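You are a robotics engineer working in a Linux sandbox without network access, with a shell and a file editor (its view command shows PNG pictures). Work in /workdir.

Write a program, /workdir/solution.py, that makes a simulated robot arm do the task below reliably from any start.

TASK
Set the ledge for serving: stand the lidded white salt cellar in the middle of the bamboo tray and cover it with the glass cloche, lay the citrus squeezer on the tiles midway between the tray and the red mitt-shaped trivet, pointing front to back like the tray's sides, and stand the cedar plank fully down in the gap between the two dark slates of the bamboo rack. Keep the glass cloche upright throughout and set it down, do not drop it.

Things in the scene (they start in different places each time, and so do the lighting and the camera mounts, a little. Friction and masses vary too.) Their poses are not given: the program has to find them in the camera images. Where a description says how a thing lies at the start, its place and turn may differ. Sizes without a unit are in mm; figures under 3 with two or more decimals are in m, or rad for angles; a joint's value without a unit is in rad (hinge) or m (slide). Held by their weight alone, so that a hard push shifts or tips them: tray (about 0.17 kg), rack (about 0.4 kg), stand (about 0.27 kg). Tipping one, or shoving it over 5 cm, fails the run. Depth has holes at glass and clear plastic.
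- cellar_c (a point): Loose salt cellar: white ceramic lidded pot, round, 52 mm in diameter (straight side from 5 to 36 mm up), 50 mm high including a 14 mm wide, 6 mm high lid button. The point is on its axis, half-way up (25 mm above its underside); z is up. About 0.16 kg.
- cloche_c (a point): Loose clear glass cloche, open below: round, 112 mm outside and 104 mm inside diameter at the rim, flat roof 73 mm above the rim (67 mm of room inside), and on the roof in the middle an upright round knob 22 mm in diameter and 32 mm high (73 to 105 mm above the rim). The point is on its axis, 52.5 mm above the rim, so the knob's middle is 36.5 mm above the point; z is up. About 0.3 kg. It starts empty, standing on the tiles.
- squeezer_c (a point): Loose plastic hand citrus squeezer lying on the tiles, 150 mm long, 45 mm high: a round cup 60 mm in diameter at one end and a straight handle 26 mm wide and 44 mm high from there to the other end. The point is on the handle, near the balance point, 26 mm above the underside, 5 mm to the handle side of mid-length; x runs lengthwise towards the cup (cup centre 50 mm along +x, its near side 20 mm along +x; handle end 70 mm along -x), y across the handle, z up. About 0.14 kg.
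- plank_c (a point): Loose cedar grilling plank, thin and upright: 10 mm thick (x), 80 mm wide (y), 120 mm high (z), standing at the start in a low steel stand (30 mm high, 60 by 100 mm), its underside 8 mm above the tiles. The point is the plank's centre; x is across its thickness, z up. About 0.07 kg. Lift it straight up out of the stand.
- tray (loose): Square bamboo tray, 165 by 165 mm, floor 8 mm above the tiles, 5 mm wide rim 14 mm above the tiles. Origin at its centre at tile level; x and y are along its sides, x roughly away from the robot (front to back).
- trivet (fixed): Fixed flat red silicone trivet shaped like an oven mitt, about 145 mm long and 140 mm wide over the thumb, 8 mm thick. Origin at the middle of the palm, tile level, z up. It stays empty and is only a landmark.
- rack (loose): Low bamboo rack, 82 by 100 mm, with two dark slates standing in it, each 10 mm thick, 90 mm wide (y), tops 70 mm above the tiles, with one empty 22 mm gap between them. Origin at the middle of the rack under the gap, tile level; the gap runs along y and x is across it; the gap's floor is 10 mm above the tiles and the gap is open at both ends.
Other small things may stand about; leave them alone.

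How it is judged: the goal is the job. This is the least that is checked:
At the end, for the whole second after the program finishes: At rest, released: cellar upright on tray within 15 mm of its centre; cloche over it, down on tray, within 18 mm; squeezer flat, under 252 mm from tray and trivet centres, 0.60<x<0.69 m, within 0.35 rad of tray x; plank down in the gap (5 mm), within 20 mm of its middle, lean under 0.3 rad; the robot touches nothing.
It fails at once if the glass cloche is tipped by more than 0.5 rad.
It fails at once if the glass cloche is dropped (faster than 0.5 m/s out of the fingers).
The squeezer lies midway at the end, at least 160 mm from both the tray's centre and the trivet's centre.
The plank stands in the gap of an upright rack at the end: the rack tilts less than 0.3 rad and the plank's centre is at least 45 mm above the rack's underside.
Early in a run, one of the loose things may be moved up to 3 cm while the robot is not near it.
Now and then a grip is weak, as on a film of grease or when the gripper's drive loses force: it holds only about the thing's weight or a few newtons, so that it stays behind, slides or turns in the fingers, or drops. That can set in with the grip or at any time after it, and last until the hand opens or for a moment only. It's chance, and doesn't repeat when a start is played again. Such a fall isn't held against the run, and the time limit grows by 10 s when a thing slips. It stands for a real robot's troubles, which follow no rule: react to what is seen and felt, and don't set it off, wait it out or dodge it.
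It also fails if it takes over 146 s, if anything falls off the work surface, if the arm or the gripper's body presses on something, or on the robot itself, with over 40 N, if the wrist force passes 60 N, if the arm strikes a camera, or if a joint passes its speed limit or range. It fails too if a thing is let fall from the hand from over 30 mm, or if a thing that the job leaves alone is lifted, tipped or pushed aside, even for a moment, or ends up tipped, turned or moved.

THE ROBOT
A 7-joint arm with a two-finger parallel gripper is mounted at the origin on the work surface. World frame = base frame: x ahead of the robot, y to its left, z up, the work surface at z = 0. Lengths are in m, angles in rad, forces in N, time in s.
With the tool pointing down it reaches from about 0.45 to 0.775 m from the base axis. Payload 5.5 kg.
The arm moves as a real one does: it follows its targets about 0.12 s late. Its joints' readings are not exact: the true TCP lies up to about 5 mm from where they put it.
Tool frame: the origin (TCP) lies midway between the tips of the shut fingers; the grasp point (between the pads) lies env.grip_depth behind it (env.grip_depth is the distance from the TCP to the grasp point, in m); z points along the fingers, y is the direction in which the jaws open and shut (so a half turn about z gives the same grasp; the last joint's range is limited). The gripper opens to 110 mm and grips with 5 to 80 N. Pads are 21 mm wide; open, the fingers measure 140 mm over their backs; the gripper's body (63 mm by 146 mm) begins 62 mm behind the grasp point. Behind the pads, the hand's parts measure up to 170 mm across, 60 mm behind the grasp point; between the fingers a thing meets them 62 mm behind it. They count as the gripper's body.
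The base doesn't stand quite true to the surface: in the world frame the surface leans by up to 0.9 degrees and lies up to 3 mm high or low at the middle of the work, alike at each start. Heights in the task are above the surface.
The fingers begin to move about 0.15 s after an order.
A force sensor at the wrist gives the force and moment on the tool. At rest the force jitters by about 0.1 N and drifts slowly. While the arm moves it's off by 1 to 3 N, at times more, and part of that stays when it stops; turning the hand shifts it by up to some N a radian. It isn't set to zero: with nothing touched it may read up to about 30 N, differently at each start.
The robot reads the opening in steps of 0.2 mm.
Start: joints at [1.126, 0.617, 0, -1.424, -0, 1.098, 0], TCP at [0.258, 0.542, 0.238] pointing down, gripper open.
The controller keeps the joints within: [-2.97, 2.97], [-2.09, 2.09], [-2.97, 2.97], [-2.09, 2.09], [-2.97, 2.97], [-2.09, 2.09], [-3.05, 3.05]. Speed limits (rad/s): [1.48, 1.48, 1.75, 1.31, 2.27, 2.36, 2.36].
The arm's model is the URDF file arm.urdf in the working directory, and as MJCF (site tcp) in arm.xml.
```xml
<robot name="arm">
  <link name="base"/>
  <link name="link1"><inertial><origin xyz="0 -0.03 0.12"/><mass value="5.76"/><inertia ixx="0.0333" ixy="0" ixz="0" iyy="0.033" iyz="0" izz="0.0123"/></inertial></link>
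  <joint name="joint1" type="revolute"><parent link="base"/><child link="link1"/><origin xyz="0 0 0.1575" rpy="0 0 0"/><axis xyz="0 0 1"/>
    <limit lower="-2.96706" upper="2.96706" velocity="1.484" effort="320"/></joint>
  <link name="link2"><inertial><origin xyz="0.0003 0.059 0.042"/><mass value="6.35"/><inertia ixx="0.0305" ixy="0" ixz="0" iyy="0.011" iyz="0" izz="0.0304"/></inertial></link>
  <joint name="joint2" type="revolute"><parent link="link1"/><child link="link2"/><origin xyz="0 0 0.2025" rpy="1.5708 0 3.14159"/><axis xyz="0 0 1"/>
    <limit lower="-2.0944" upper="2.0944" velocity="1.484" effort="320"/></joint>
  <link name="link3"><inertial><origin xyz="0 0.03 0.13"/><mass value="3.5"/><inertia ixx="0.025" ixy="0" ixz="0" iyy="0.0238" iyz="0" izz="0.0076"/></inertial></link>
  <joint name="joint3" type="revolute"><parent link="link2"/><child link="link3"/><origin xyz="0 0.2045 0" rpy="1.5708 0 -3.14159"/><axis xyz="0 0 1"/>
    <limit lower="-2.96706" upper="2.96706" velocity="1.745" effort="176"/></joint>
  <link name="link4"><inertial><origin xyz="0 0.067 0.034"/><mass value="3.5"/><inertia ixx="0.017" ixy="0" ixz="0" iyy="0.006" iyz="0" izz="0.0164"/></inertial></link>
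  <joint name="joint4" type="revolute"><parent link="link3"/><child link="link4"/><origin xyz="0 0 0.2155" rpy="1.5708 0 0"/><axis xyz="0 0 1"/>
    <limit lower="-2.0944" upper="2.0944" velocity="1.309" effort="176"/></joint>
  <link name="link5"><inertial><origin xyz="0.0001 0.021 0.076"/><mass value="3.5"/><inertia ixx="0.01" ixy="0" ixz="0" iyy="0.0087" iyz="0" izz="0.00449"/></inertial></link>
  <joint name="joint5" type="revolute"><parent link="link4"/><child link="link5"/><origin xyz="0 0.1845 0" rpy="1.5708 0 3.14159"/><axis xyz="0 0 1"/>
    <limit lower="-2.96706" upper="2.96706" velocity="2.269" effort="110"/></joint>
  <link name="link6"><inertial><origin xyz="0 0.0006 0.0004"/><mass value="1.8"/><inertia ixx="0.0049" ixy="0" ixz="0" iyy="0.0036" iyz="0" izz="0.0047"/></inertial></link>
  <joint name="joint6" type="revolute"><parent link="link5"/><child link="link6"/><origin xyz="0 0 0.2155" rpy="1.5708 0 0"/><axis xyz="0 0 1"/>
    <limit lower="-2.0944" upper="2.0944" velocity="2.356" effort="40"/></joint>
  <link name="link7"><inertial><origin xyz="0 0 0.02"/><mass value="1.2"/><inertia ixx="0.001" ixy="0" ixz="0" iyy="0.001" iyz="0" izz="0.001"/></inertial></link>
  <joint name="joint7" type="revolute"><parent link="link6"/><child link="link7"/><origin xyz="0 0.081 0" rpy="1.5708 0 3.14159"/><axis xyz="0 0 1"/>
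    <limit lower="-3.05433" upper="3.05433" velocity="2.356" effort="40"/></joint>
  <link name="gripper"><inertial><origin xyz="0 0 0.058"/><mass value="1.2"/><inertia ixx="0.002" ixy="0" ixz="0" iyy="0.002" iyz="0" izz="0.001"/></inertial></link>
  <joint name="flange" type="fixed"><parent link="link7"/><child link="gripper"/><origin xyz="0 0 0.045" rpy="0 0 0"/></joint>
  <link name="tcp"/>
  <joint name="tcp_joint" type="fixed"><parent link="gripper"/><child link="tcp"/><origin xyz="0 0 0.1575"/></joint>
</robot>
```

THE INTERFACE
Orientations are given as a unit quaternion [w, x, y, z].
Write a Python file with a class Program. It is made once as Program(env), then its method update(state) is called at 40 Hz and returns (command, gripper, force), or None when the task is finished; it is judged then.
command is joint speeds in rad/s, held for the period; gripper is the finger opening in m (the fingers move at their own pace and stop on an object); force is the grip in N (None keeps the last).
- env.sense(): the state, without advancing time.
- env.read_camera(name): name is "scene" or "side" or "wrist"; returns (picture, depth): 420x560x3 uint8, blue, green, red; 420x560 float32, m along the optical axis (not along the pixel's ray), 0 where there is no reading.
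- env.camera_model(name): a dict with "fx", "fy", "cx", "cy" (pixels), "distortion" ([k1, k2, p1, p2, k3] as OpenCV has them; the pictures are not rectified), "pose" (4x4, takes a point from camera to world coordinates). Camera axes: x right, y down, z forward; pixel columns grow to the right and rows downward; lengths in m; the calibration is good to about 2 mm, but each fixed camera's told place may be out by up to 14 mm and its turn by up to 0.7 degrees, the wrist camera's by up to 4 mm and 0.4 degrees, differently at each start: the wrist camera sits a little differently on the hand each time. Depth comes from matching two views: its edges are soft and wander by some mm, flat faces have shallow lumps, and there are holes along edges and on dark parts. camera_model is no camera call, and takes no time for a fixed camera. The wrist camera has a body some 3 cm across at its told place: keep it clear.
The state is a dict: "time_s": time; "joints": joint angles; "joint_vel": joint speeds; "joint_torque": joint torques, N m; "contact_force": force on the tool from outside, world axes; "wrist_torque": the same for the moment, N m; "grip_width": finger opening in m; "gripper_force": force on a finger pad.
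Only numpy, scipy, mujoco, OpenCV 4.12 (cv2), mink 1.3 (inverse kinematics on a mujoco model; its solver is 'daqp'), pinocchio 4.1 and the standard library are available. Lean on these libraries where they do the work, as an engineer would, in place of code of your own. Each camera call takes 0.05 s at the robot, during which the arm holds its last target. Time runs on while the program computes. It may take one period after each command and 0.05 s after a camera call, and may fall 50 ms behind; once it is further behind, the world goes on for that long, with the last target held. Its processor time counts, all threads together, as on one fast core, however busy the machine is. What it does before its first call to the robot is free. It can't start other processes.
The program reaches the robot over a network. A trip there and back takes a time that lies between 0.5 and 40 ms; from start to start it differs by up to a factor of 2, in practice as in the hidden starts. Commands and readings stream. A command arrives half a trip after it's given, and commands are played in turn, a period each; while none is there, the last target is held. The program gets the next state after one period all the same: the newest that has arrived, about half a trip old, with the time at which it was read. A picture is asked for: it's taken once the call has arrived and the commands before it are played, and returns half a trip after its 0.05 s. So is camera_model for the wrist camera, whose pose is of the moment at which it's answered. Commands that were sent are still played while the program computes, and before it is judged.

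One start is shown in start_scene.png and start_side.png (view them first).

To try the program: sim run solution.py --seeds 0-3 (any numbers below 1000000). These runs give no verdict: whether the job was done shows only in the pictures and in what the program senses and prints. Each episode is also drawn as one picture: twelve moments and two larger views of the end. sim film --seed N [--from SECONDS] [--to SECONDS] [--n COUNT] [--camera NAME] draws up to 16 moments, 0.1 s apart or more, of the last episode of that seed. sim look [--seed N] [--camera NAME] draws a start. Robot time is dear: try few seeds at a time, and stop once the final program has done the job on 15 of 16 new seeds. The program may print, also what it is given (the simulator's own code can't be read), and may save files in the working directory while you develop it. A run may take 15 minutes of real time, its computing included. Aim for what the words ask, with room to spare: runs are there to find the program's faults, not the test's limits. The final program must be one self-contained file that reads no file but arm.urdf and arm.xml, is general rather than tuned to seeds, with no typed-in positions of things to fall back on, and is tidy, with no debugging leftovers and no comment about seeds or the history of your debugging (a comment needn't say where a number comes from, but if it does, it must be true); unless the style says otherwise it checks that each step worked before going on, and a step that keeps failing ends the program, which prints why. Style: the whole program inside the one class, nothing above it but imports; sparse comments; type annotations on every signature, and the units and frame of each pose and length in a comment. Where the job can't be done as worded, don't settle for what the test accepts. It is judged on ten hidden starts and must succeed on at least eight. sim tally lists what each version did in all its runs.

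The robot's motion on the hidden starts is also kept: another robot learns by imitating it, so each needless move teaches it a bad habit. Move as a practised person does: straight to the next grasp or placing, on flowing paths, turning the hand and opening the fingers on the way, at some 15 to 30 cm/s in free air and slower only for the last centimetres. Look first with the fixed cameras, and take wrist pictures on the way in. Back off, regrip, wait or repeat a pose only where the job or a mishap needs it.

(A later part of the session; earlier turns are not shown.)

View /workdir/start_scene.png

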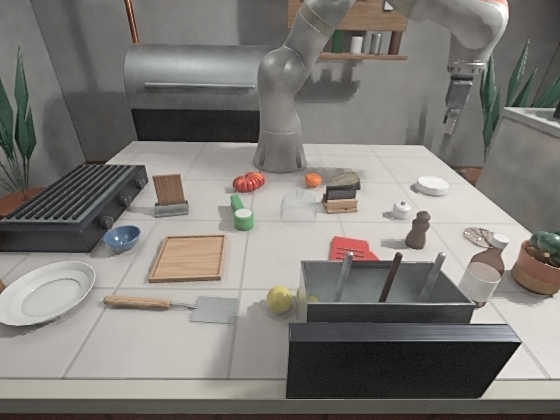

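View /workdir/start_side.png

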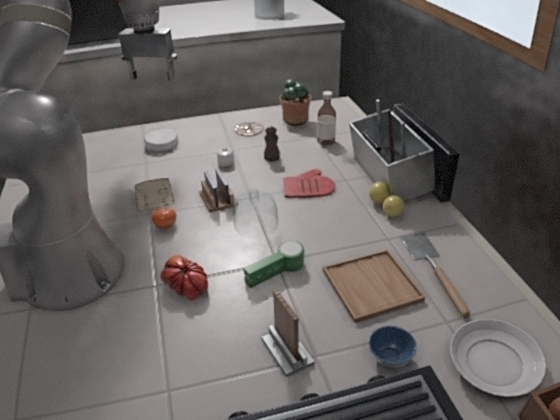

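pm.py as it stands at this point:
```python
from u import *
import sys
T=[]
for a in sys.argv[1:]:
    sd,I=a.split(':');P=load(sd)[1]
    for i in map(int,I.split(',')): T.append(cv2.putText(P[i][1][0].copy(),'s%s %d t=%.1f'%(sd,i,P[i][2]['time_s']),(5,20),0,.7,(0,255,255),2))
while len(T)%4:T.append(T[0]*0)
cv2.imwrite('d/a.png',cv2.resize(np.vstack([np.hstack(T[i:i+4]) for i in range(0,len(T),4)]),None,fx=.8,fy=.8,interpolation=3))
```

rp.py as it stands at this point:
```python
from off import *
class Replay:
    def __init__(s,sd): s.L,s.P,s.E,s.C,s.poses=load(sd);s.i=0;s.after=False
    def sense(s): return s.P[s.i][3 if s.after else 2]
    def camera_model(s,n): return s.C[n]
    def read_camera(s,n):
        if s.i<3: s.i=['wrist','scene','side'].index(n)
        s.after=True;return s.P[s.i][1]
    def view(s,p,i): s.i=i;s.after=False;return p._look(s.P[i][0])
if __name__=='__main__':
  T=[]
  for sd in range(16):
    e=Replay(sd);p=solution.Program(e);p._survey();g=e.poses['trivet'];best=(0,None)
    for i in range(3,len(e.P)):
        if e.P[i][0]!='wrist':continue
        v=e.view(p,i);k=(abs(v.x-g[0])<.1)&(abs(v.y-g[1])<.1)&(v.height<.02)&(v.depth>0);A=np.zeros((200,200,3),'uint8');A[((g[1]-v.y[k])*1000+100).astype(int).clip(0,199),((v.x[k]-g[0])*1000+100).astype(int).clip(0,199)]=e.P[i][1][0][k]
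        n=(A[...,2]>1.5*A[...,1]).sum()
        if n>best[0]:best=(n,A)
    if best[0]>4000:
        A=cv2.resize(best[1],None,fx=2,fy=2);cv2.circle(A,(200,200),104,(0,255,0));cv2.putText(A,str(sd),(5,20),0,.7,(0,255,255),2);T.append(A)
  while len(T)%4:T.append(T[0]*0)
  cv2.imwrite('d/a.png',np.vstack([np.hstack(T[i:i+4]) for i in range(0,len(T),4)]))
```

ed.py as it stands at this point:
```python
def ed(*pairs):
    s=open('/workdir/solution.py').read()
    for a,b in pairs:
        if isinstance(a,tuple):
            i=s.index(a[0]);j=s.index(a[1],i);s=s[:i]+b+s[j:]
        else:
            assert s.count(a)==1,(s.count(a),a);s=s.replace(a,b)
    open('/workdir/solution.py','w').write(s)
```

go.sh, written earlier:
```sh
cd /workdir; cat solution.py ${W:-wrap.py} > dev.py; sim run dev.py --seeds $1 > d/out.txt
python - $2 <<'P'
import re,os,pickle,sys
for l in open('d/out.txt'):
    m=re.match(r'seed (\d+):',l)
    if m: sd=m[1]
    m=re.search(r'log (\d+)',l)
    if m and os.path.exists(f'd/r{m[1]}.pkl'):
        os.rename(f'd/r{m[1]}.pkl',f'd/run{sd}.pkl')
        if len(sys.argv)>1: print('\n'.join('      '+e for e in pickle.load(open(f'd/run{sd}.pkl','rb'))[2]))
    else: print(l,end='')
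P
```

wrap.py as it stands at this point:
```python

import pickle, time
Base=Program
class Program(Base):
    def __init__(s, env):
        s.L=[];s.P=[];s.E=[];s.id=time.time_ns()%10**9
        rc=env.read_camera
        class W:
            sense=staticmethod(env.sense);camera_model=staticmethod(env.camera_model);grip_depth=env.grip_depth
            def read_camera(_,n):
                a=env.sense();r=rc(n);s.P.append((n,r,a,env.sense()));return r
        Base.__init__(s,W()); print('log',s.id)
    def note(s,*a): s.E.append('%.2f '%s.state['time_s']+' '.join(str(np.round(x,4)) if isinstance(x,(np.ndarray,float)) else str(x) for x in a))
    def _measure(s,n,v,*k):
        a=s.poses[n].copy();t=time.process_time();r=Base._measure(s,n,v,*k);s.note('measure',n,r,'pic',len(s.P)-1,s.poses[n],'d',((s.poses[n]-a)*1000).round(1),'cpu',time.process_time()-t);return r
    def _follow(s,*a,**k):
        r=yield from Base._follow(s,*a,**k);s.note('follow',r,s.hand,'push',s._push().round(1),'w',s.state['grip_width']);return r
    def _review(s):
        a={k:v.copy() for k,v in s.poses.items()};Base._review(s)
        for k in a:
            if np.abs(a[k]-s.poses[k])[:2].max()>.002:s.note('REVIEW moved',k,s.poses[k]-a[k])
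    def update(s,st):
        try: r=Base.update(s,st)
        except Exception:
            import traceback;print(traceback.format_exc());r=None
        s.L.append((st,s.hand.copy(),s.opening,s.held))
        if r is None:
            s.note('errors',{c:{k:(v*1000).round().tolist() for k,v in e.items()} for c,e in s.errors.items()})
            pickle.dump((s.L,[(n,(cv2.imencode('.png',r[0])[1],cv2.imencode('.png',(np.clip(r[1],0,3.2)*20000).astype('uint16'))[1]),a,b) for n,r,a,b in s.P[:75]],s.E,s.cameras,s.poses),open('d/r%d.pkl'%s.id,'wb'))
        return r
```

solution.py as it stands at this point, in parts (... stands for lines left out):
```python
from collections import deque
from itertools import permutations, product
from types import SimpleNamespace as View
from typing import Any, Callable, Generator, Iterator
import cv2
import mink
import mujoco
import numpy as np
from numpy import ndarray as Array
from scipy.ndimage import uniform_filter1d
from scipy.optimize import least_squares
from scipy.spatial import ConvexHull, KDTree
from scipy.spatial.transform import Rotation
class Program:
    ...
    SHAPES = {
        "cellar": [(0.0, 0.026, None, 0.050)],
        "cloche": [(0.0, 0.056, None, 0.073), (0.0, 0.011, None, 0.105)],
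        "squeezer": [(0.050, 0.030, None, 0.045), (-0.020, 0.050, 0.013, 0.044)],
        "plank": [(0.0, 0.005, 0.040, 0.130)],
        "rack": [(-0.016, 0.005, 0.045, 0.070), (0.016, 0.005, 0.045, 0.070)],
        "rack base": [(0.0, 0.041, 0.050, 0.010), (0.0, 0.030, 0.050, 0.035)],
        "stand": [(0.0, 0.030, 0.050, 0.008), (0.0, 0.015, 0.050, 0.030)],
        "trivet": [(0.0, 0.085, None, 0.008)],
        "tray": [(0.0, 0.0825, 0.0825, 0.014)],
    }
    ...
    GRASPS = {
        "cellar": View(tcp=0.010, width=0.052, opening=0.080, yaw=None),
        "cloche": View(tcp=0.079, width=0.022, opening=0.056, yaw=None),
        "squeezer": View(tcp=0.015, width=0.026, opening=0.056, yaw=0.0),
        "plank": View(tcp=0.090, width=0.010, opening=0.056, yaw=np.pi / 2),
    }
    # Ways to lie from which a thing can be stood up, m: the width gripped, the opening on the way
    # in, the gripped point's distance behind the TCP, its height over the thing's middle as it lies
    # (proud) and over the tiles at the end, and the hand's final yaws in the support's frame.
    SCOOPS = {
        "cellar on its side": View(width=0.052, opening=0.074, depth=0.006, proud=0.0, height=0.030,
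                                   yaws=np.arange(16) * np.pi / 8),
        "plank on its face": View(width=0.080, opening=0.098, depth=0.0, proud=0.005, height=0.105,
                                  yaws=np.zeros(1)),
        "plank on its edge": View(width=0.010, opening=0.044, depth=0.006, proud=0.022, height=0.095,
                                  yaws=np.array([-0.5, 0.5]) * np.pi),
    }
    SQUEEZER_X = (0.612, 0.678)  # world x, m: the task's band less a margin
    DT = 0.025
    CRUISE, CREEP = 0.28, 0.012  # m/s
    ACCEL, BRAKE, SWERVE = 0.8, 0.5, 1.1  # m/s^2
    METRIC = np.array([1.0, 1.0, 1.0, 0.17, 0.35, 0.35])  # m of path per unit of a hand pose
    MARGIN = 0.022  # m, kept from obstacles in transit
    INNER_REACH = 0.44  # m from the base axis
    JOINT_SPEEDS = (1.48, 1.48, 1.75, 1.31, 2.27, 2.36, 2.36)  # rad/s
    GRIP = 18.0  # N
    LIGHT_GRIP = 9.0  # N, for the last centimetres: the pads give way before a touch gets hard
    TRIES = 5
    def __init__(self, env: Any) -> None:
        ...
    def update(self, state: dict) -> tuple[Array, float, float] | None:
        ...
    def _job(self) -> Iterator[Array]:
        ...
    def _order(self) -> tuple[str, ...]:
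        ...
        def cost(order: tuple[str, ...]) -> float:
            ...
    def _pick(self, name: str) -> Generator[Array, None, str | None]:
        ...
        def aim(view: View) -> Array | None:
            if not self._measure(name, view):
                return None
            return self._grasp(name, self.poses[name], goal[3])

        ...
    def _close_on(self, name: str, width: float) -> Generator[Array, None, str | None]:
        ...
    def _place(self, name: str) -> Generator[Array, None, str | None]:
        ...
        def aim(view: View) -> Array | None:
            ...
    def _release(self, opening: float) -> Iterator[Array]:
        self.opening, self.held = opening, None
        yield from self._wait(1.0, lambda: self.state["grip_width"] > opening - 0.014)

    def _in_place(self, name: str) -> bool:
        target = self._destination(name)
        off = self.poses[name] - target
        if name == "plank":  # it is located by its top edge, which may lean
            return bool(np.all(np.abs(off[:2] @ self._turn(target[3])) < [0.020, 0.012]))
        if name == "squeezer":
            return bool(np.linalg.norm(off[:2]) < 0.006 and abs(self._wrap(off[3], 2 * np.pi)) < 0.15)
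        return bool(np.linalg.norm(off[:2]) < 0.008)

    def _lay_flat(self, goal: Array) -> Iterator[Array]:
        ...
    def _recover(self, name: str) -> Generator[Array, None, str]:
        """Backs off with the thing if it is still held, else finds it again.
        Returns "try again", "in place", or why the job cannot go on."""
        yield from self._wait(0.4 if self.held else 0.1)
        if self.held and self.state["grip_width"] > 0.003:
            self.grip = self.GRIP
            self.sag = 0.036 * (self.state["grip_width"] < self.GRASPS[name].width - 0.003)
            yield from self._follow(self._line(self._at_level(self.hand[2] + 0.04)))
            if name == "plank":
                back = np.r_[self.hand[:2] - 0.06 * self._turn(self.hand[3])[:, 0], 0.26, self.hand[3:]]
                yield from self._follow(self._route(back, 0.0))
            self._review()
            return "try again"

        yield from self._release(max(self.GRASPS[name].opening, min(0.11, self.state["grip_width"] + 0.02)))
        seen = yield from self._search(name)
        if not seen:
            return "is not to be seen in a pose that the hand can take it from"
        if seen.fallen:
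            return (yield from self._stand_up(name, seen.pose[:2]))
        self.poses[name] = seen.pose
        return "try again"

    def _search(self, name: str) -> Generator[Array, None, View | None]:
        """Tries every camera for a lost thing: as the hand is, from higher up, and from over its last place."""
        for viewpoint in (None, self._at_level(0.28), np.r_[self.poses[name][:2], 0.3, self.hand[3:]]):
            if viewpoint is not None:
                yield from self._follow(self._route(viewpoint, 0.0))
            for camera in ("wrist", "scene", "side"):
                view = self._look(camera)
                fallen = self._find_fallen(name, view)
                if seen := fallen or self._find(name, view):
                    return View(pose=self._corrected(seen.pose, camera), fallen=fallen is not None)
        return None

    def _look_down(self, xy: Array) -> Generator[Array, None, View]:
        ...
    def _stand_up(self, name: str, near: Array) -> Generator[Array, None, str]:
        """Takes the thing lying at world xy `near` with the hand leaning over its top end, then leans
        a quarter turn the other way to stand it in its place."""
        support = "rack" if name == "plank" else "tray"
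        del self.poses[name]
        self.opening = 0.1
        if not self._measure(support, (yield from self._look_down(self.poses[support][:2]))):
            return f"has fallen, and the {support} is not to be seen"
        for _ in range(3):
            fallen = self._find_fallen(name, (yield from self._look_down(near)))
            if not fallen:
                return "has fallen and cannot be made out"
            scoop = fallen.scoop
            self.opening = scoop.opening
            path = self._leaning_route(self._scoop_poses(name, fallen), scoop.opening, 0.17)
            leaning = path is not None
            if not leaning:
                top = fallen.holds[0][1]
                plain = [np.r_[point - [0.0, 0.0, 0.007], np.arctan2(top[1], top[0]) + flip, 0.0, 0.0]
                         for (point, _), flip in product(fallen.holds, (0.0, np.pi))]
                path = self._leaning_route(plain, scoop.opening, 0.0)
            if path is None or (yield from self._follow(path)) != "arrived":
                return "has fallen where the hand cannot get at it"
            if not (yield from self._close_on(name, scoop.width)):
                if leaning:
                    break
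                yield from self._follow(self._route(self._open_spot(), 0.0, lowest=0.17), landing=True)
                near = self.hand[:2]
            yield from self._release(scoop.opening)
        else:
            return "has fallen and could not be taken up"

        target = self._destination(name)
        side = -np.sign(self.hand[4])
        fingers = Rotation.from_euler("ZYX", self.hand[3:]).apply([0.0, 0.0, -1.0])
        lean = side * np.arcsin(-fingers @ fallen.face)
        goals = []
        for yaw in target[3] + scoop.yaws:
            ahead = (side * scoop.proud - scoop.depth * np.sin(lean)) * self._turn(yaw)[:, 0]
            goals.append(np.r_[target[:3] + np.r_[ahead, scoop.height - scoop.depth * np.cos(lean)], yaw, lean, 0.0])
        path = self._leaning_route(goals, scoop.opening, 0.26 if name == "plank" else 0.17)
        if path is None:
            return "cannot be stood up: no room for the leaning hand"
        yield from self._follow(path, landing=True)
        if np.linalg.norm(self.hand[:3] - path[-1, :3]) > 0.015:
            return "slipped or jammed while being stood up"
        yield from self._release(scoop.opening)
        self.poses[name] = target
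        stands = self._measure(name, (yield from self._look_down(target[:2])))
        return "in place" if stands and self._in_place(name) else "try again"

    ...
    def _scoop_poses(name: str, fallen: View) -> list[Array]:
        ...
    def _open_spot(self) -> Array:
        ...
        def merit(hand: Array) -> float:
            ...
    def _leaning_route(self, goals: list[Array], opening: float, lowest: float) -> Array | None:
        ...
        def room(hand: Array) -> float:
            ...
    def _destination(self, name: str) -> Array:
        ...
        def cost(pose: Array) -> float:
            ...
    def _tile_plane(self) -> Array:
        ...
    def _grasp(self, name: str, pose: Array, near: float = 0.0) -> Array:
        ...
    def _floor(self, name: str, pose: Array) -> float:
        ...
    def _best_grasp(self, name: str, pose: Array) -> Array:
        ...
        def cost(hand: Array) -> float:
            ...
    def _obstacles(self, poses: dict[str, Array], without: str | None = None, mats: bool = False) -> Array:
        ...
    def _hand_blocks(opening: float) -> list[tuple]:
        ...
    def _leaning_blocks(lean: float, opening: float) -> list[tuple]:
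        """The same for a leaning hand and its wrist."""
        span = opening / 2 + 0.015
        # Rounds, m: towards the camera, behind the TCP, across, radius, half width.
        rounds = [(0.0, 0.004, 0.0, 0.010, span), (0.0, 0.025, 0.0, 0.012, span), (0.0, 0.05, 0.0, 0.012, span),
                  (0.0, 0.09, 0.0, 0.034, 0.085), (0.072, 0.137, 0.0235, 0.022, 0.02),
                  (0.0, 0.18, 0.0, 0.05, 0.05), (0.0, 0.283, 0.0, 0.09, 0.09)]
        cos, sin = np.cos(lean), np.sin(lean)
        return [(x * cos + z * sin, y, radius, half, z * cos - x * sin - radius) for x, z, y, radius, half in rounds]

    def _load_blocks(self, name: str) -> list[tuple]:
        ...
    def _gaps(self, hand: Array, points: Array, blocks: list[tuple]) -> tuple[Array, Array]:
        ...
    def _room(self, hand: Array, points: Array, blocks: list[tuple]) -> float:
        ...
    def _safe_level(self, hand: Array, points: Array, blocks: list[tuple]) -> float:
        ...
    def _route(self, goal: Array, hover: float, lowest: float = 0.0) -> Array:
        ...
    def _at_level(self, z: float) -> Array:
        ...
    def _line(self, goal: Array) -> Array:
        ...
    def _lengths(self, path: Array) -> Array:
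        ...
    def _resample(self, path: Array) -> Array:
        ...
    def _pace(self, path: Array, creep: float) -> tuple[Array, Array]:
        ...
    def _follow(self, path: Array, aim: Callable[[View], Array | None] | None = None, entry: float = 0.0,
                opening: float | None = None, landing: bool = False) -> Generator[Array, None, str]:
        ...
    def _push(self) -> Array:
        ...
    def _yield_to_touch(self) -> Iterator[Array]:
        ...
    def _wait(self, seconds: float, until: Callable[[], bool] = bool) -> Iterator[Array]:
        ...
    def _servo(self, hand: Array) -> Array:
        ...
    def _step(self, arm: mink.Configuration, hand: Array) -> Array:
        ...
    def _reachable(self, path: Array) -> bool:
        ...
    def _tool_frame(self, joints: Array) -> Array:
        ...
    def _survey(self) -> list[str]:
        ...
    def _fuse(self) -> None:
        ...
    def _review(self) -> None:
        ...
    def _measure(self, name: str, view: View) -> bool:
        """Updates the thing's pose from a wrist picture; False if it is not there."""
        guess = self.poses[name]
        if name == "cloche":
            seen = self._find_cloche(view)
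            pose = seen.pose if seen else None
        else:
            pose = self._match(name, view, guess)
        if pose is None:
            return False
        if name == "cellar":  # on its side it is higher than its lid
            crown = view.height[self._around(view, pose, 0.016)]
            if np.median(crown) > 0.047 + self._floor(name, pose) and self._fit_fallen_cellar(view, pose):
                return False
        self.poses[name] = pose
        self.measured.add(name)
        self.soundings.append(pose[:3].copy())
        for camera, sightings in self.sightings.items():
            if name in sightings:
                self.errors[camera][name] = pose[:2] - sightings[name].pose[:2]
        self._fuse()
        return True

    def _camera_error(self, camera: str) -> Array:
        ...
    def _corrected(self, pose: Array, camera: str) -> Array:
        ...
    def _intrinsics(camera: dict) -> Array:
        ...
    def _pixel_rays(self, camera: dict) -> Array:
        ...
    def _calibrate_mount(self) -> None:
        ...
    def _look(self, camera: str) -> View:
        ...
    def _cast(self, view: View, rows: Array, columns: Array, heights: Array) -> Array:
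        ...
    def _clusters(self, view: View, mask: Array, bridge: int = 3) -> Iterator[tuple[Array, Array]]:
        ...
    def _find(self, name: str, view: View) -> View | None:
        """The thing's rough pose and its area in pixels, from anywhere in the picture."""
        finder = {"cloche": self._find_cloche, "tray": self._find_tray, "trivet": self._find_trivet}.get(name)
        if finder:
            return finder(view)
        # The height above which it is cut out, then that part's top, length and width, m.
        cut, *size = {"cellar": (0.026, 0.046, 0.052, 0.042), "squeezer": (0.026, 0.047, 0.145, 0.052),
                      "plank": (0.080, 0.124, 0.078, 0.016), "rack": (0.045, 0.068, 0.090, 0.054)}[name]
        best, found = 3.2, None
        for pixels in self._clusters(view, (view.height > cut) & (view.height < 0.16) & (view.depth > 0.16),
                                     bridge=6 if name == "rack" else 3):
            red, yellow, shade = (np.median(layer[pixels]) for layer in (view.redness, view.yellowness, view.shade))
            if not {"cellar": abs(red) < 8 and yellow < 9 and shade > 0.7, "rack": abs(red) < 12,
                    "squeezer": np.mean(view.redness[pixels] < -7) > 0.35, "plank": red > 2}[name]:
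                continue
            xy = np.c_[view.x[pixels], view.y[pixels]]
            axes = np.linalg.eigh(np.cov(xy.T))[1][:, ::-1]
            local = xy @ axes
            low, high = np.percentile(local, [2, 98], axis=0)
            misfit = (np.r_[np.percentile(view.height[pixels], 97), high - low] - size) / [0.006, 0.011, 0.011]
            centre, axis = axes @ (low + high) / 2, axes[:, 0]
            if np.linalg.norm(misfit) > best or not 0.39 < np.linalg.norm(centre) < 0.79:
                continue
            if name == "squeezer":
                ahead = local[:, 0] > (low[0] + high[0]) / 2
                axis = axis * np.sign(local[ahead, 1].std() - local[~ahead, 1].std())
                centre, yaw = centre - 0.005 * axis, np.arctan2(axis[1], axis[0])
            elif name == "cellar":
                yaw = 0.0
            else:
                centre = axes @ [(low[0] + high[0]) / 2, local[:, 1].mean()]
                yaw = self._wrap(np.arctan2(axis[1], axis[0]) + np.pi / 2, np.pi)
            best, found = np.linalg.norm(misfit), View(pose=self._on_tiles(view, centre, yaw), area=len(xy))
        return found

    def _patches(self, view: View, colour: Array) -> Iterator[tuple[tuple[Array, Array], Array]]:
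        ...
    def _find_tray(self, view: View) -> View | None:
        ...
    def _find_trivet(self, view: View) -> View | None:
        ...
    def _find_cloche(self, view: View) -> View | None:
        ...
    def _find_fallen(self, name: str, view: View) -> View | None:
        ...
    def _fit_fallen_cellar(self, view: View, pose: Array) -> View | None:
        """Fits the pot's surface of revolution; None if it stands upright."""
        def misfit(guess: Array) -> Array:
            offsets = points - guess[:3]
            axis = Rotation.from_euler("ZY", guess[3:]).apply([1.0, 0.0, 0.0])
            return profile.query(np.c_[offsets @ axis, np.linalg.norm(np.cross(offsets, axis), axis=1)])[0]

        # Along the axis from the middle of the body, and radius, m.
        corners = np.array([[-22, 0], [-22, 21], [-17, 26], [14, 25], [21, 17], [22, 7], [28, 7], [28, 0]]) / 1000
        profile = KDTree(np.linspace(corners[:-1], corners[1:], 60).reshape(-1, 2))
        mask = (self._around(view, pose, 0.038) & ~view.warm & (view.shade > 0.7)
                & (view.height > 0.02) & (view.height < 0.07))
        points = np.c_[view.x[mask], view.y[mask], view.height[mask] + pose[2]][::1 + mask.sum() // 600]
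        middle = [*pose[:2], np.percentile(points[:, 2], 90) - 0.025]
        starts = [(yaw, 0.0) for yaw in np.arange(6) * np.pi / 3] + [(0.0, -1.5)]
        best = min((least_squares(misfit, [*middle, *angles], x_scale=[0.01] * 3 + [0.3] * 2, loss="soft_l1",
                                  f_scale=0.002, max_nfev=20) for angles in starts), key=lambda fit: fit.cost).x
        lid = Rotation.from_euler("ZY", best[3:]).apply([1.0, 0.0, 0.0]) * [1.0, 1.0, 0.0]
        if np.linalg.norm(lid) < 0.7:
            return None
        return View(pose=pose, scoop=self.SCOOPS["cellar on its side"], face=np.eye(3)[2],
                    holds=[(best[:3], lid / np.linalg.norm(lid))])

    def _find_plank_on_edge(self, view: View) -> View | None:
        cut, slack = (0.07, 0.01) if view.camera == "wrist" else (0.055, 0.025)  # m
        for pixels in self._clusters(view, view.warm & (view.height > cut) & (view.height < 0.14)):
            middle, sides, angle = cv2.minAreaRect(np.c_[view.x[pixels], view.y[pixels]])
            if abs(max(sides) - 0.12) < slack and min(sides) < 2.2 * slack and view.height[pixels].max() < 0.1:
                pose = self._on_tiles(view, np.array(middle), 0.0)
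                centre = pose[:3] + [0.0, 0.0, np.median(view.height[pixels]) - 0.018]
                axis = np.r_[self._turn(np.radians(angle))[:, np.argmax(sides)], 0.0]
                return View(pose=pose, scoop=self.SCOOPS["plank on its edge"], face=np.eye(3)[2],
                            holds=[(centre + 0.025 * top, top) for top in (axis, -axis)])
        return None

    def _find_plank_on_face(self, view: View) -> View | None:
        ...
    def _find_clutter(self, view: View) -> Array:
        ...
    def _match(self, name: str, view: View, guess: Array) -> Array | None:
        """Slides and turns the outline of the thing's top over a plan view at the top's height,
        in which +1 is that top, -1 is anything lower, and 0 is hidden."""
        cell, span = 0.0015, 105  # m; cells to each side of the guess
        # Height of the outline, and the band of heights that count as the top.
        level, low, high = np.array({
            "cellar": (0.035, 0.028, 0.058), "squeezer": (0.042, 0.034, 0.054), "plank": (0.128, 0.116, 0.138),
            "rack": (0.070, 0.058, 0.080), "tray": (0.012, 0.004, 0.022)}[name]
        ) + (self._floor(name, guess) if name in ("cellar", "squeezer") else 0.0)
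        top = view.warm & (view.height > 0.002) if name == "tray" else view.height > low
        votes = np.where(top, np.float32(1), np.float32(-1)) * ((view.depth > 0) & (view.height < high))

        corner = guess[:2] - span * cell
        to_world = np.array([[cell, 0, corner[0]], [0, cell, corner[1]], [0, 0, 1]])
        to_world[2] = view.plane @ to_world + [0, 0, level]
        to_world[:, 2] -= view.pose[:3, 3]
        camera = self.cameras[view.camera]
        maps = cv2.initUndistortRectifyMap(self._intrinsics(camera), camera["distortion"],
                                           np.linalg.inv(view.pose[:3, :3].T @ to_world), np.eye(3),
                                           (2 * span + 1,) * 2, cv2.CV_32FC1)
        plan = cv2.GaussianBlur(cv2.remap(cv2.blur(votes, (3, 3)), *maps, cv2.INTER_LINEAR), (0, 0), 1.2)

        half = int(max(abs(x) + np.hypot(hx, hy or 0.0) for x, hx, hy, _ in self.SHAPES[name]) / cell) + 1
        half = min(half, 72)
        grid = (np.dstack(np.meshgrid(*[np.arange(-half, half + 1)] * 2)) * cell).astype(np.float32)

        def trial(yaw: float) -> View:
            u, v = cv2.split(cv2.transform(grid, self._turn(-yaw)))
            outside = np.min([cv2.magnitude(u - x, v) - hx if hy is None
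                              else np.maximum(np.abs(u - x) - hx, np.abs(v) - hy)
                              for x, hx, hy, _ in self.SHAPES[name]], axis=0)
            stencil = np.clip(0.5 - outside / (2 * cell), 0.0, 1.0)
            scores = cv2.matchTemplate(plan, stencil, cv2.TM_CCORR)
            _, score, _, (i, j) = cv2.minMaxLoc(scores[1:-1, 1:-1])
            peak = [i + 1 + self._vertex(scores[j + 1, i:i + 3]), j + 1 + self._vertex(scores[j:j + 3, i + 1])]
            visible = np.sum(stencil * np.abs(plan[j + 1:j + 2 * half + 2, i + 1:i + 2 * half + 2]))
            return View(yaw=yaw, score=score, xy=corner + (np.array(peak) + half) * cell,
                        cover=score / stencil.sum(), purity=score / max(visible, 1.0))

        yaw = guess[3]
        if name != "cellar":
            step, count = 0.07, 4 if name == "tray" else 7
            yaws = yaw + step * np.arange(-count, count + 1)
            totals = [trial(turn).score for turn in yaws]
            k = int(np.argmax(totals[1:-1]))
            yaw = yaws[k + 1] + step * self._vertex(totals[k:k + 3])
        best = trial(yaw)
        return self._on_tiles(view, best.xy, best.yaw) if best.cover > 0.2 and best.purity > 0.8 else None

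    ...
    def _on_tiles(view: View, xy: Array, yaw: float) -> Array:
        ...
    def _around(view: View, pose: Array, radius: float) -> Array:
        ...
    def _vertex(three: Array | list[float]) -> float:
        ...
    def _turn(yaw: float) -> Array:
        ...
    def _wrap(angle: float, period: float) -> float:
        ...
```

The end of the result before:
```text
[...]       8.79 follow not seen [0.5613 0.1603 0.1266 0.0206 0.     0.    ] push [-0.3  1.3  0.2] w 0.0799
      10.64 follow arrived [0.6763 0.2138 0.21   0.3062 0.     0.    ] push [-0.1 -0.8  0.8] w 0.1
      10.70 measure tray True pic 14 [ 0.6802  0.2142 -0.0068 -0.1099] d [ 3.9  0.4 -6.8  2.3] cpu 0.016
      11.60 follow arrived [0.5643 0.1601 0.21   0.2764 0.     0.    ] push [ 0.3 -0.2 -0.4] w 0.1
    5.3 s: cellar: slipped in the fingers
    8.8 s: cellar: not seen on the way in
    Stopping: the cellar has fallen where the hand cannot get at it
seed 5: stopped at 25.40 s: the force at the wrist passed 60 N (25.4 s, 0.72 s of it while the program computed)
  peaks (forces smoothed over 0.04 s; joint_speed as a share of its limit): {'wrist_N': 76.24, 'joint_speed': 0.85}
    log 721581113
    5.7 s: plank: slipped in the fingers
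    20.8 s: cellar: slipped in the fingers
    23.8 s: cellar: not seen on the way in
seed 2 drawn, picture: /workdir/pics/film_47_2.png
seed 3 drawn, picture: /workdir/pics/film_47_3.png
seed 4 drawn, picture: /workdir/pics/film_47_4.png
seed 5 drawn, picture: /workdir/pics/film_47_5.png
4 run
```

```bash
cd /workdir; python pm.py 2:29,30,36 4:15; sim film --seed 5 --from 19.4 --to 25.4 --n 16 --camera side; cat > t.py <<'E'
from rp import *
e=Replay(4);p=solution.Program(e);p._survey();p.poses=e.poses;p.soundings=[np.array([.4578,-.024,-.0027]),np.array([.68,.214,-.0068])]
v=e.view(p,15);f=p._find_fallen('cellar',v);print(f.holds,p.poses['rack'],p._match('rack',v,p.poses['rack']))
top=f.holds[0][1];h=np.r_[f.holds[0][0]-[0,0,.007],np.arctan2(top[1],top[0]),0,0]
for r in (0,1):
  if r:p.poses['rack']=p._match('rack',v,p.poses['rack'])
  pts=p._obstacles(p.poses,mats=True);print([round(p._room(h,pts,[b]),4) for b in p._leaning_blocks(0,.074)])
E
python t.py
```

View /workdir/d/a.png

```bash
cd /workdir; cp $(ls -t pics/part_*_5.png | head -1) d/b.png
```

View /workdir/d/b.png

```text
picture: /workdir/pics/part_2_5.png
[(array([0.5606, 0.1589, 0.0209]), array([-0.473,  0.881,  0.   ]))] [0.4916 0.2025 0.     0.1145] [ 0.4868  0.1992 -0.0043 -0.075 ]
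[-0.0005, 0.0015, 0.0095, 0.0044, 0.0634, 0.0784, 0.1414]
[-0.0005, 0.0002, 0.0092, 0.0044, 0.0633, 0.0783, 0.1413]
```

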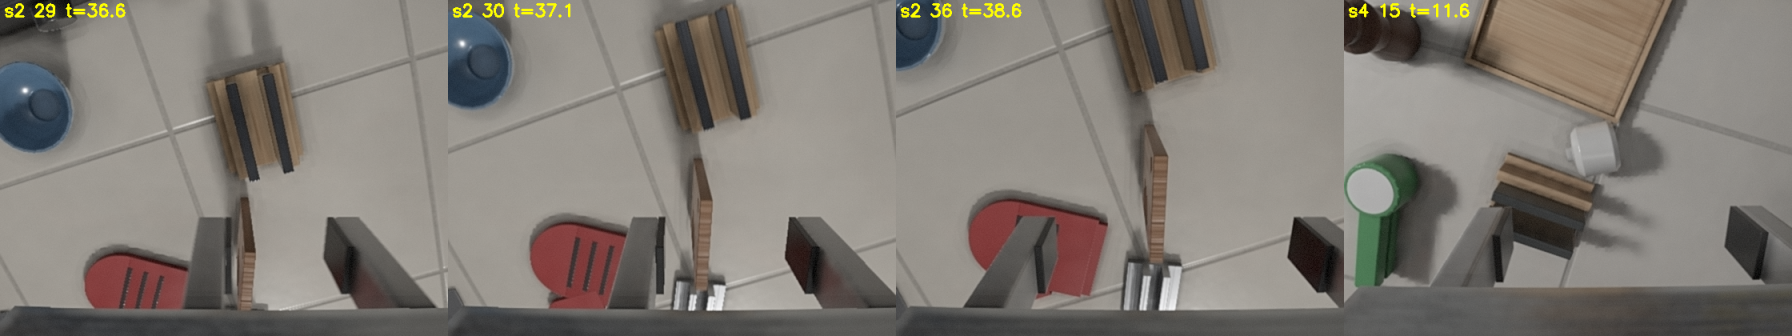

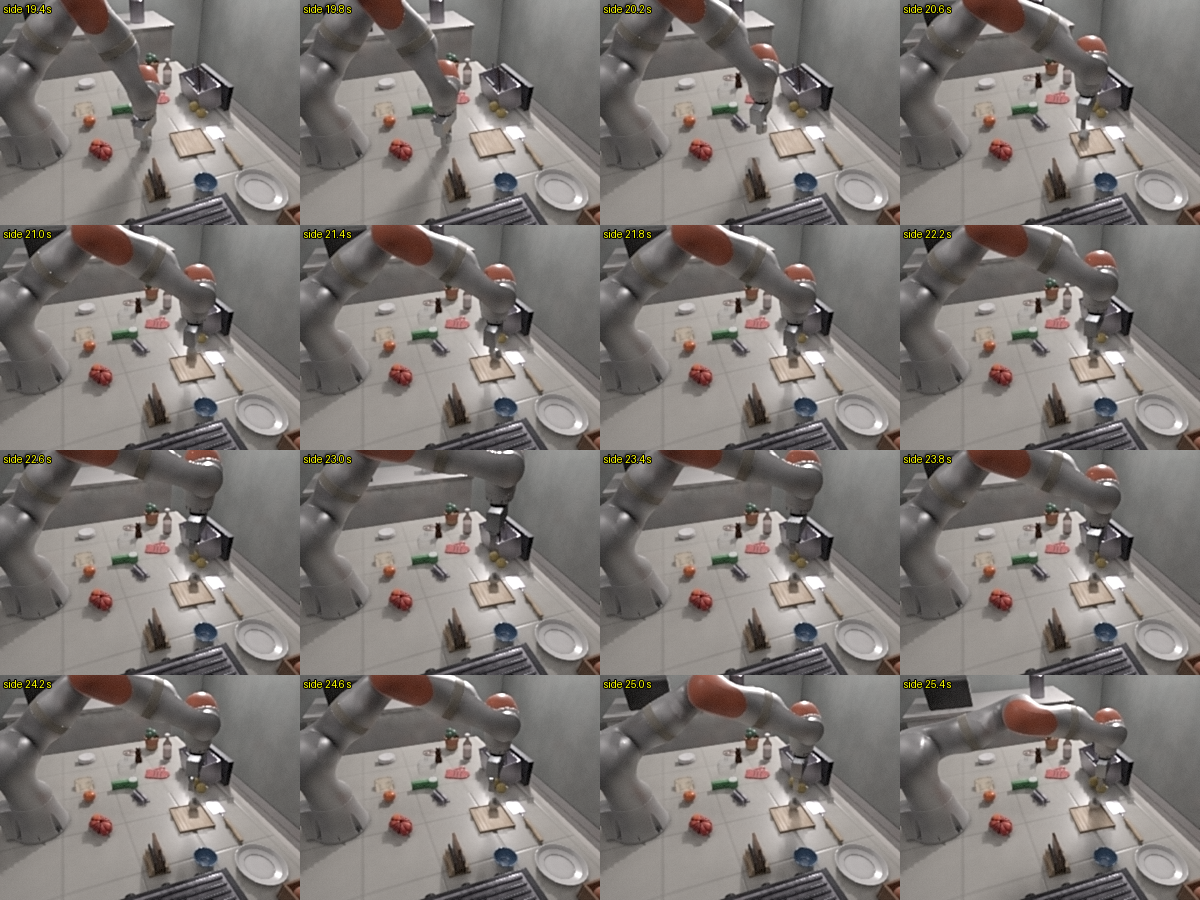

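```bash
cd /workdir; python - <<'E'
for f in ('wrap.py','inj.py'):
    s=open(f).read().replace("        s.L.append(","        if np.linalg.norm(s._push())>40 or np.hypot(*s.hand[:2])>.77: print('ABORT',s.hand);r=None\n        s.L.append(");open(f,'w').write(s)
E
sim film --seed 5 --from 24.3 --to 25.4 --n 9 --camera scene;  cp $(ls -t pics/part_*_5.png | head -1) d/b.png; sim film --seed 5 --from 23.7 --to 25.4 --n 9 --camera wrist;  cp $(ls -t pics/part_*_5.png | head -1) d/a.png
```

View /workdir/d/b.png

View /workdir/d/a.png

```text
picture: /workdir/pics/part_3_5.png
picture: /workdir/pics/part_4_5.png
```

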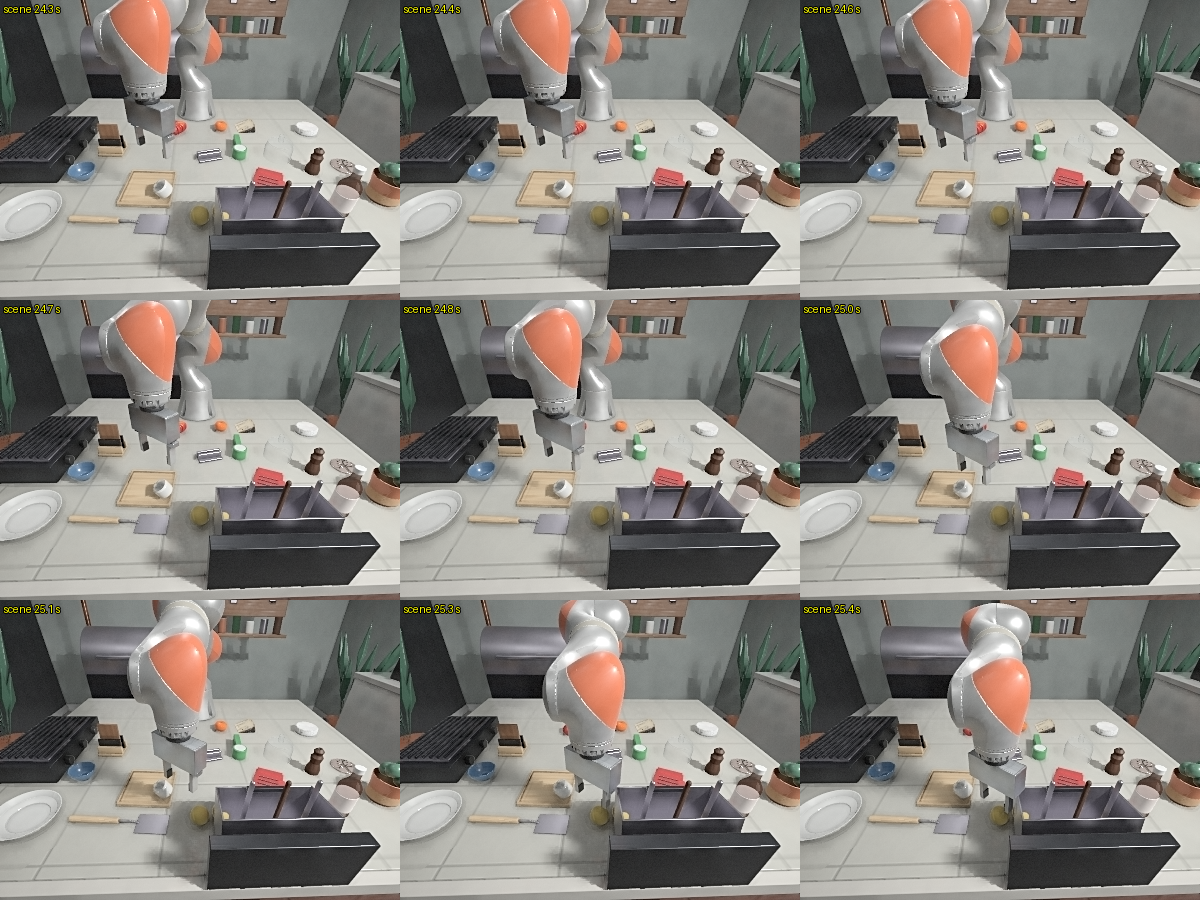

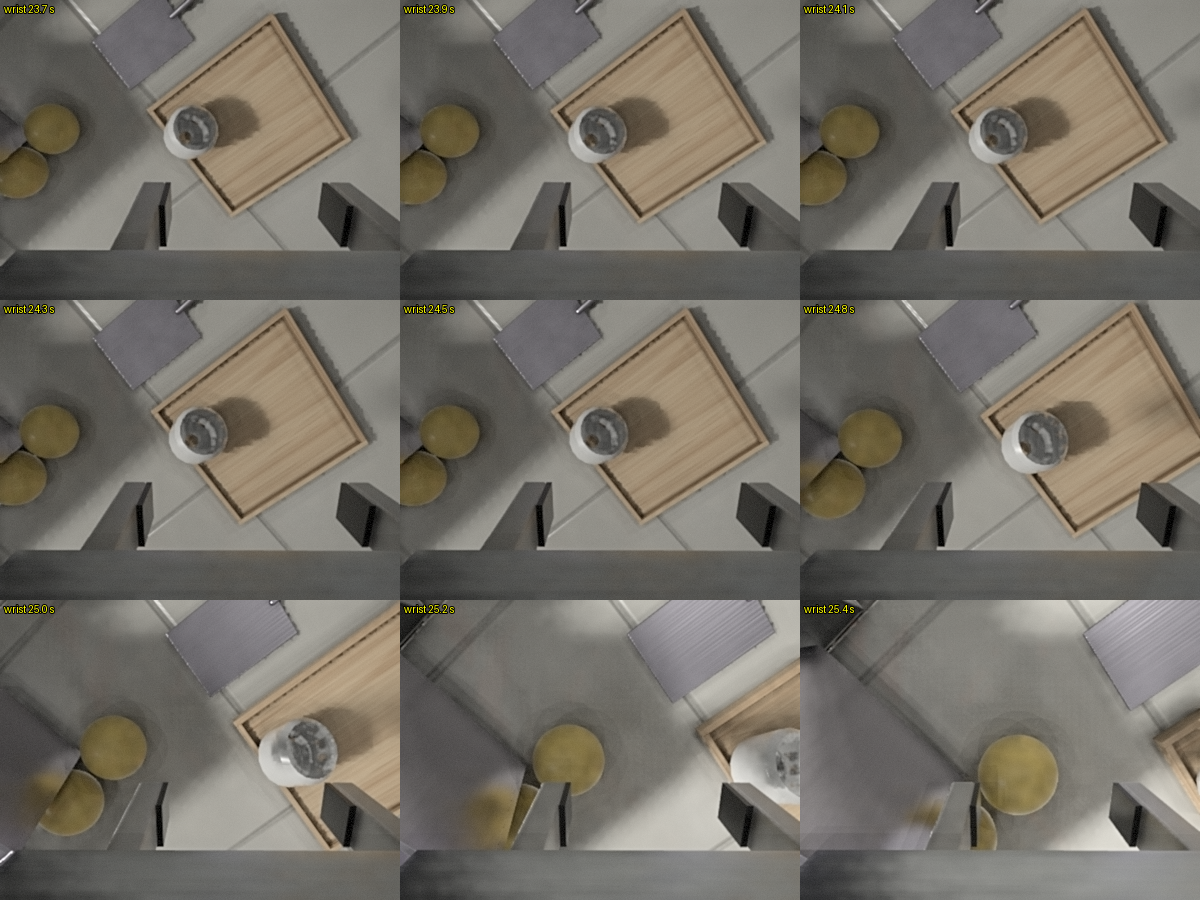

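```bash
cd /workdir; python - <<'E'
from ed import ed
ed(('''        cell, span = 0.0015, 105  # m; cells to each side of the guess
''','''        cell, play = 0.0015, 38  # m; cells that the thing may lie from the guess
        half = min(72, int(max(abs(x) + np.hypot(hx, hy or 0.0) for x, hx, hy, _ in self.SHAPES[name]) / cell) + 1)
        span = half + play
        nearby = cv2.getStructuringElement(cv2.MORPH_ELLIPSE, (2 * play - 1,) * 2)
'''),
(('        half = int(max(abs(x)','        grid = (np.dstack'),''),
('cv2.minMaxLoc(scores[1:-1, 1:-1])','cv2.minMaxLoc(scores[1:-1, 1:-1], nearby)'),
('"plank": (0.128, 0.116, 0.138)','"plank": (0.120, 0.107, 0.133)'),
('if name in ("cellar", "squeezer") else 0.0','if name in self.GRASPS else 0.0'),
('        votes = np.where','''        if name == "cellar":
            top &= (view.redness > -15) & (view.yellowness < 25)
        votes = np.where'''),
('''        if name == "plank":
            return 0.009
''','''        if name == "plank" and any(np.linalg.norm(pose[:2] - self.poses[holder][:2]) < 0.06
                                   for holder in ("stand", "rack")):
            return 0.009
'''),
('''                if seen := fallen or self._find(name, view):
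                    return View(pose=self._corrected(seen.pose, camera), fallen=fallen is not None)
''','''                if seen := fallen or self._find(name, view):
                    pose = self._corrected(seen.pose, camera)
                    if np.sum(np.linalg.norm(bystanders[:, :2] - pose[:2], axis=1) < 0.02) < 6:
                        return View(pose=pose, fallen=fallen is not None)
'''),
('        for viewpoint in (None','        bystanders = np.vstack(list(self.clutter.values()))\n        for viewpoint in (None'),
('not 0.39 < np.linalg.norm(centre) < 0.79','not 0.39 < np.linalg.norm(centre) < 0.775'),
('''            if np.median(crown) > 0.047 + self._floor(name, pose) and self._fit_fallen_cellar(view, pose):''','''            if abs(np.median(crown) - self._floor(name, pose) - 0.042) > 0.005 and self._fit_fallen_cellar(view, pose):'''),
('  # on its side it is higher than its lid','  # its outline is round however it lies, but its height is not the lid\'s'),
(('        lid = Rotation','    def _find_plank_on_edge'),'''        lid = Rotation.from_euler("ZY", best[3:]).apply([1.0, 0.0, 0.0])
        if lid[2] > 0.7:
            return None
        holds = [(best[:3], np.r_[lid[:2] / np.linalg.norm(lid[:2]), 0.0])] if lid[2] > -0.4 else []
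        return View(pose=pose, scoop=self.SCOOPS["cellar on its side"], face=np.eye(3)[2], holds=holds)

'''),
('''            if not fallen:
                return "has fallen and cannot be made out"''','''            if not fallen or not fallen.holds:
                return "has fallen into a pose that the hand cannot take it from"'''),
('opening=0.074, depth','opening=0.068, depth'),
('span = opening / 2 + 0.015','span = opening / 2 + 0.014'),
('self.state["grip_width"] > opening - 0.014','self.state["grip_width"] > opening - 0.012'),
('''            return self._grasp(name, self.poses[name], goal[3])
''','''            hand = self._grasp(name, self.poses[name], goal[3])
            room = self._room(hand, self._obstacles(self.poses, without=name), self._hand_blocks(grasp.opening))
            return hand if room > 0.008 or grasp.yaw is not None else self._best_grasp(name, self.poses[name])
'''),
('''        self.poses[name] = pose
        self.measured.add(name)
''','''        self.poses[name] = pose
        self.measured.add(name)
'''))
E
cat > t.py <<'E'
from rp import *
import re
for sd in (0,1,6,7,8,9,10,11,12,13,14,15):
    e=Replay(sd);p=solution.Program(e);assert not p._survey();out=[]
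    for l in e.E:
        m=re.search(r'measure (\w+) True pic (\d+) \[(.*?)\] d \[(.*?)\]',l)
        if not m: continue
        n=m[1];old=np.array(m[3].split(),float);p.poses[n]=old-np.array(m[4].split(),float)/1000;v=e.view(p,int(m[2]))
        info={}
        def tr(f,ev,a):
            if ev=='return' and f.f_code.co_name=='_match': info['q']=(f.f_locals['best'].cover,f.f_locals['best'].purity)
            if ev=='return' and f.f_code.co_name=='_find_cloche': info['q']=(f.f_locals['best'],1)
        sys.setprofile(tr);ok=p._measure(n,v);sys.setprofile(None)
        s='%s %.2f/%.2f'%(n[:3],*info['q'])+('' if ok and np.abs(p.poses[n]-old)[:2].max()<.001 else ' DIFF%s'%((p.poses[n]-old)*1e3).round())
        if n=='cellar': s+=' c%.0f'%(1e3*(np.median(v.height[p._around(v,old,.016)])-p._floor(n,old)))
        out.append(s)
    print(sd,' | '.join(out))
E
python t.py; W=inj.py bash go.sh 2-5 | grep -v -E "printed|drawn"
```

```text
0 cel 0.77/0.91 c43 | tra 0.81/1.00 | cel 0.74/0.91 c43 | clo 1.00/1.00 | clo 1.00/1.00 | squ 0.81/0.97 | squ 0.64/0.98 | pla 0.89/1.00 DIFF[-1.  1.  0.  5.] | rac 0.52/0.93 | pla 0.58/0.99
1 cel 0.76/0.91 c43 | tra 0.69/1.00 | cel 0.73/0.92 c43 | clo 1.00/1.00 | clo 1.00/1.00 | squ 0.81/0.98 | squ 0.63/0.97 | pla 0.57/0.98 DIFF[-1. -3.  0.  6.] | rac 0.46/0.87 | pla 0.56/0.98
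6 cel 0.73/0.88 c43 | tra 0.79/1.00 | cel 0.72/0.91 c43 | pla 0.77/0.97 | rac 0.50/0.91 | pla 0.54/0.96 | squ 0.76/0.95 | squ 0.36/0.97 | clo 1.00/1.00 | clo 0.99/1.00
7 cel 0.73/0.89 c43 | cel 0.68/0.86 c43 | tra 0.80/1.00 | cel 0.70/0.91 c43 | pla 0.65/0.94 | pla 0.60/0.92 | rac 0.61/0.91 | pla 0.54/0.98 | squ 0.85/0.97 | squ 0.79/0.96 | squ 0.62/0.97 | clo 0.99/1.00 | clo 1.00/1.00 | clo 1.00/1.00
8 cel 0.73/0.89 c150 | cel 0.66/0.84 c43 | tra 0.79/1.00 | cel 0.74/0.92 c44 | squ 0.83/0.98 | squ 0.79/0.97 | squ 0.64/0.97 | pla 0.77/0.99 DIFF[ 0. -3.  0. -3.] | pla 0.56/0.90 | rac 0.50/0.89 | pla 0.56/0.98 | clo 1.00/1.00 | clo 1.00/1.00 | clo 1.00/1.00
9 cel 0.75/0.91 c177 | tra 0.52/1.00 | cel 0.72/0.91 c43 | squ 0.81/0.99 | squ 0.62/0.98 | pla 0.92/1.00 DIFF[-2.  1.  0.  8.] | rac 0.42/0.85 | pla 0.53/0.98 | clo 1.00/1.00 | clo 0.96/1.00
10 cel 0.76/0.90 c43 | tra 0.72/1.00 | cel 0.78/0.92 c44 | clo 1.00/1.00 | clo 0.98/1.00 | squ 0.86/0.98 | squ 0.63/0.98 | pla 0.66/0.96 DIFF[-0. -3.  0. -1.] | rac 0.50/0.89 | pla 0.57/0.98
11 cel 0.74/0.90 c180 | tra 0.63/1.00 | cel 0.75/0.92 c43 | clo 1.00/1.00 | clo 1.00/1.00 | pla 0.29/0.96 | rac 0.56/0.93 | pla 0.60/0.99 | squ 0.86/0.97 | squ 0.64/0.97
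12 cel 0.76/0.90 c43 | tra 0.55/1.00 | cel 0.70/0.91 c43 | pla 0.45/0.93 | rac 0.56/0.87 DIFF[-1. -2.  0. -0.] | pla 0.58/0.99 | clo 1.00/1.00 | clo 1.00/1.00 | squ 0.87/0.98 | squ 0.63/0.97
13 pla 0.64/0.90 DIFF[ 1. -2. -0. -1.] | rac 0.59/0.91 | pla 0.56/0.99 | cel 0.77/0.91 c44 | tra 0.84/1.00 | cel 0.71/0.91 c43 | squ 0.84/0.98 | squ 0.65/0.98 | clo 0.99/1.00 | clo 0.93/1.00
14 pla 0.64/0.94 | rac 0.58/0.94 | pla 0.53/0.96 | cel 0.71/0.88 c43 | tra 0.81/1.00 | cel 0.76/0.92 c45 | squ 0.82/0.97 | squ 0.64/0.98 | clo 1.00/1.00 | clo 1.00/1.00
15 cel 0.78/0.92 c44 | tra 0.78/1.00 | cel 0.71/0.91 c44 | clo 1.00/1.00 | clo 0.98/1.00 | squ 0.88/0.99 | squ 0.64/0.98 | pla 0.89/0.99 DIFF[-1.  3. -0. 10.] | rac 0.52/0.97 | pla 0.51/0.97
seed 2: ran (37.72 s, 1.18 s of it while the program computed)
  peaks (forces smoothed over 0.04 s; joint_speed as a share of its limit): {'wrist_N': 15.89, 'joint_speed': 0.85}
    3.9 s: cellar: slipped in the fingers
    30.4 s: plank: slipped in the fingers
    The ledge is set
seed 3: ran (26.04 s, 1.35 s of it while the program computed)
  peaks (forces smoothed over 0.04 s; joint_speed as a share of its limit): {'wrist_N': 16.85, 'joint_speed': 0.69}
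    5.2 s: cellar: slipped in the fingers
    20.4 s: plank: slipped in the fingers
    Stopping: the plank has fallen into a pose that the hand cannot take it from
seed 4: ran (13.03 s, 1.16 s of it while the program computed)
  peaks (forces smoothed over 0.04 s; joint_speed as a share of its limit): {'wrist_N': 4.06, 'joint_speed': 0.78}
    5.3 s: cellar: slipped in the fingers
    7.4 s: cellar: not seen on the way in
    Stopping: the cellar has fallen where the hand cannot get at it
seed 5: ran (51.17 s, 1.75 s of it while the program computed)
  peaks (forces smoothed over 0.04 s; joint_speed as a share of its limit): {'wrist_N': 16.53, 'joint_speed': 0.85}
    5.6 s: plank: slipped in the fingers
    20.6 s: cellar: slipped in the fingers
    The ledge is set
4 run
```

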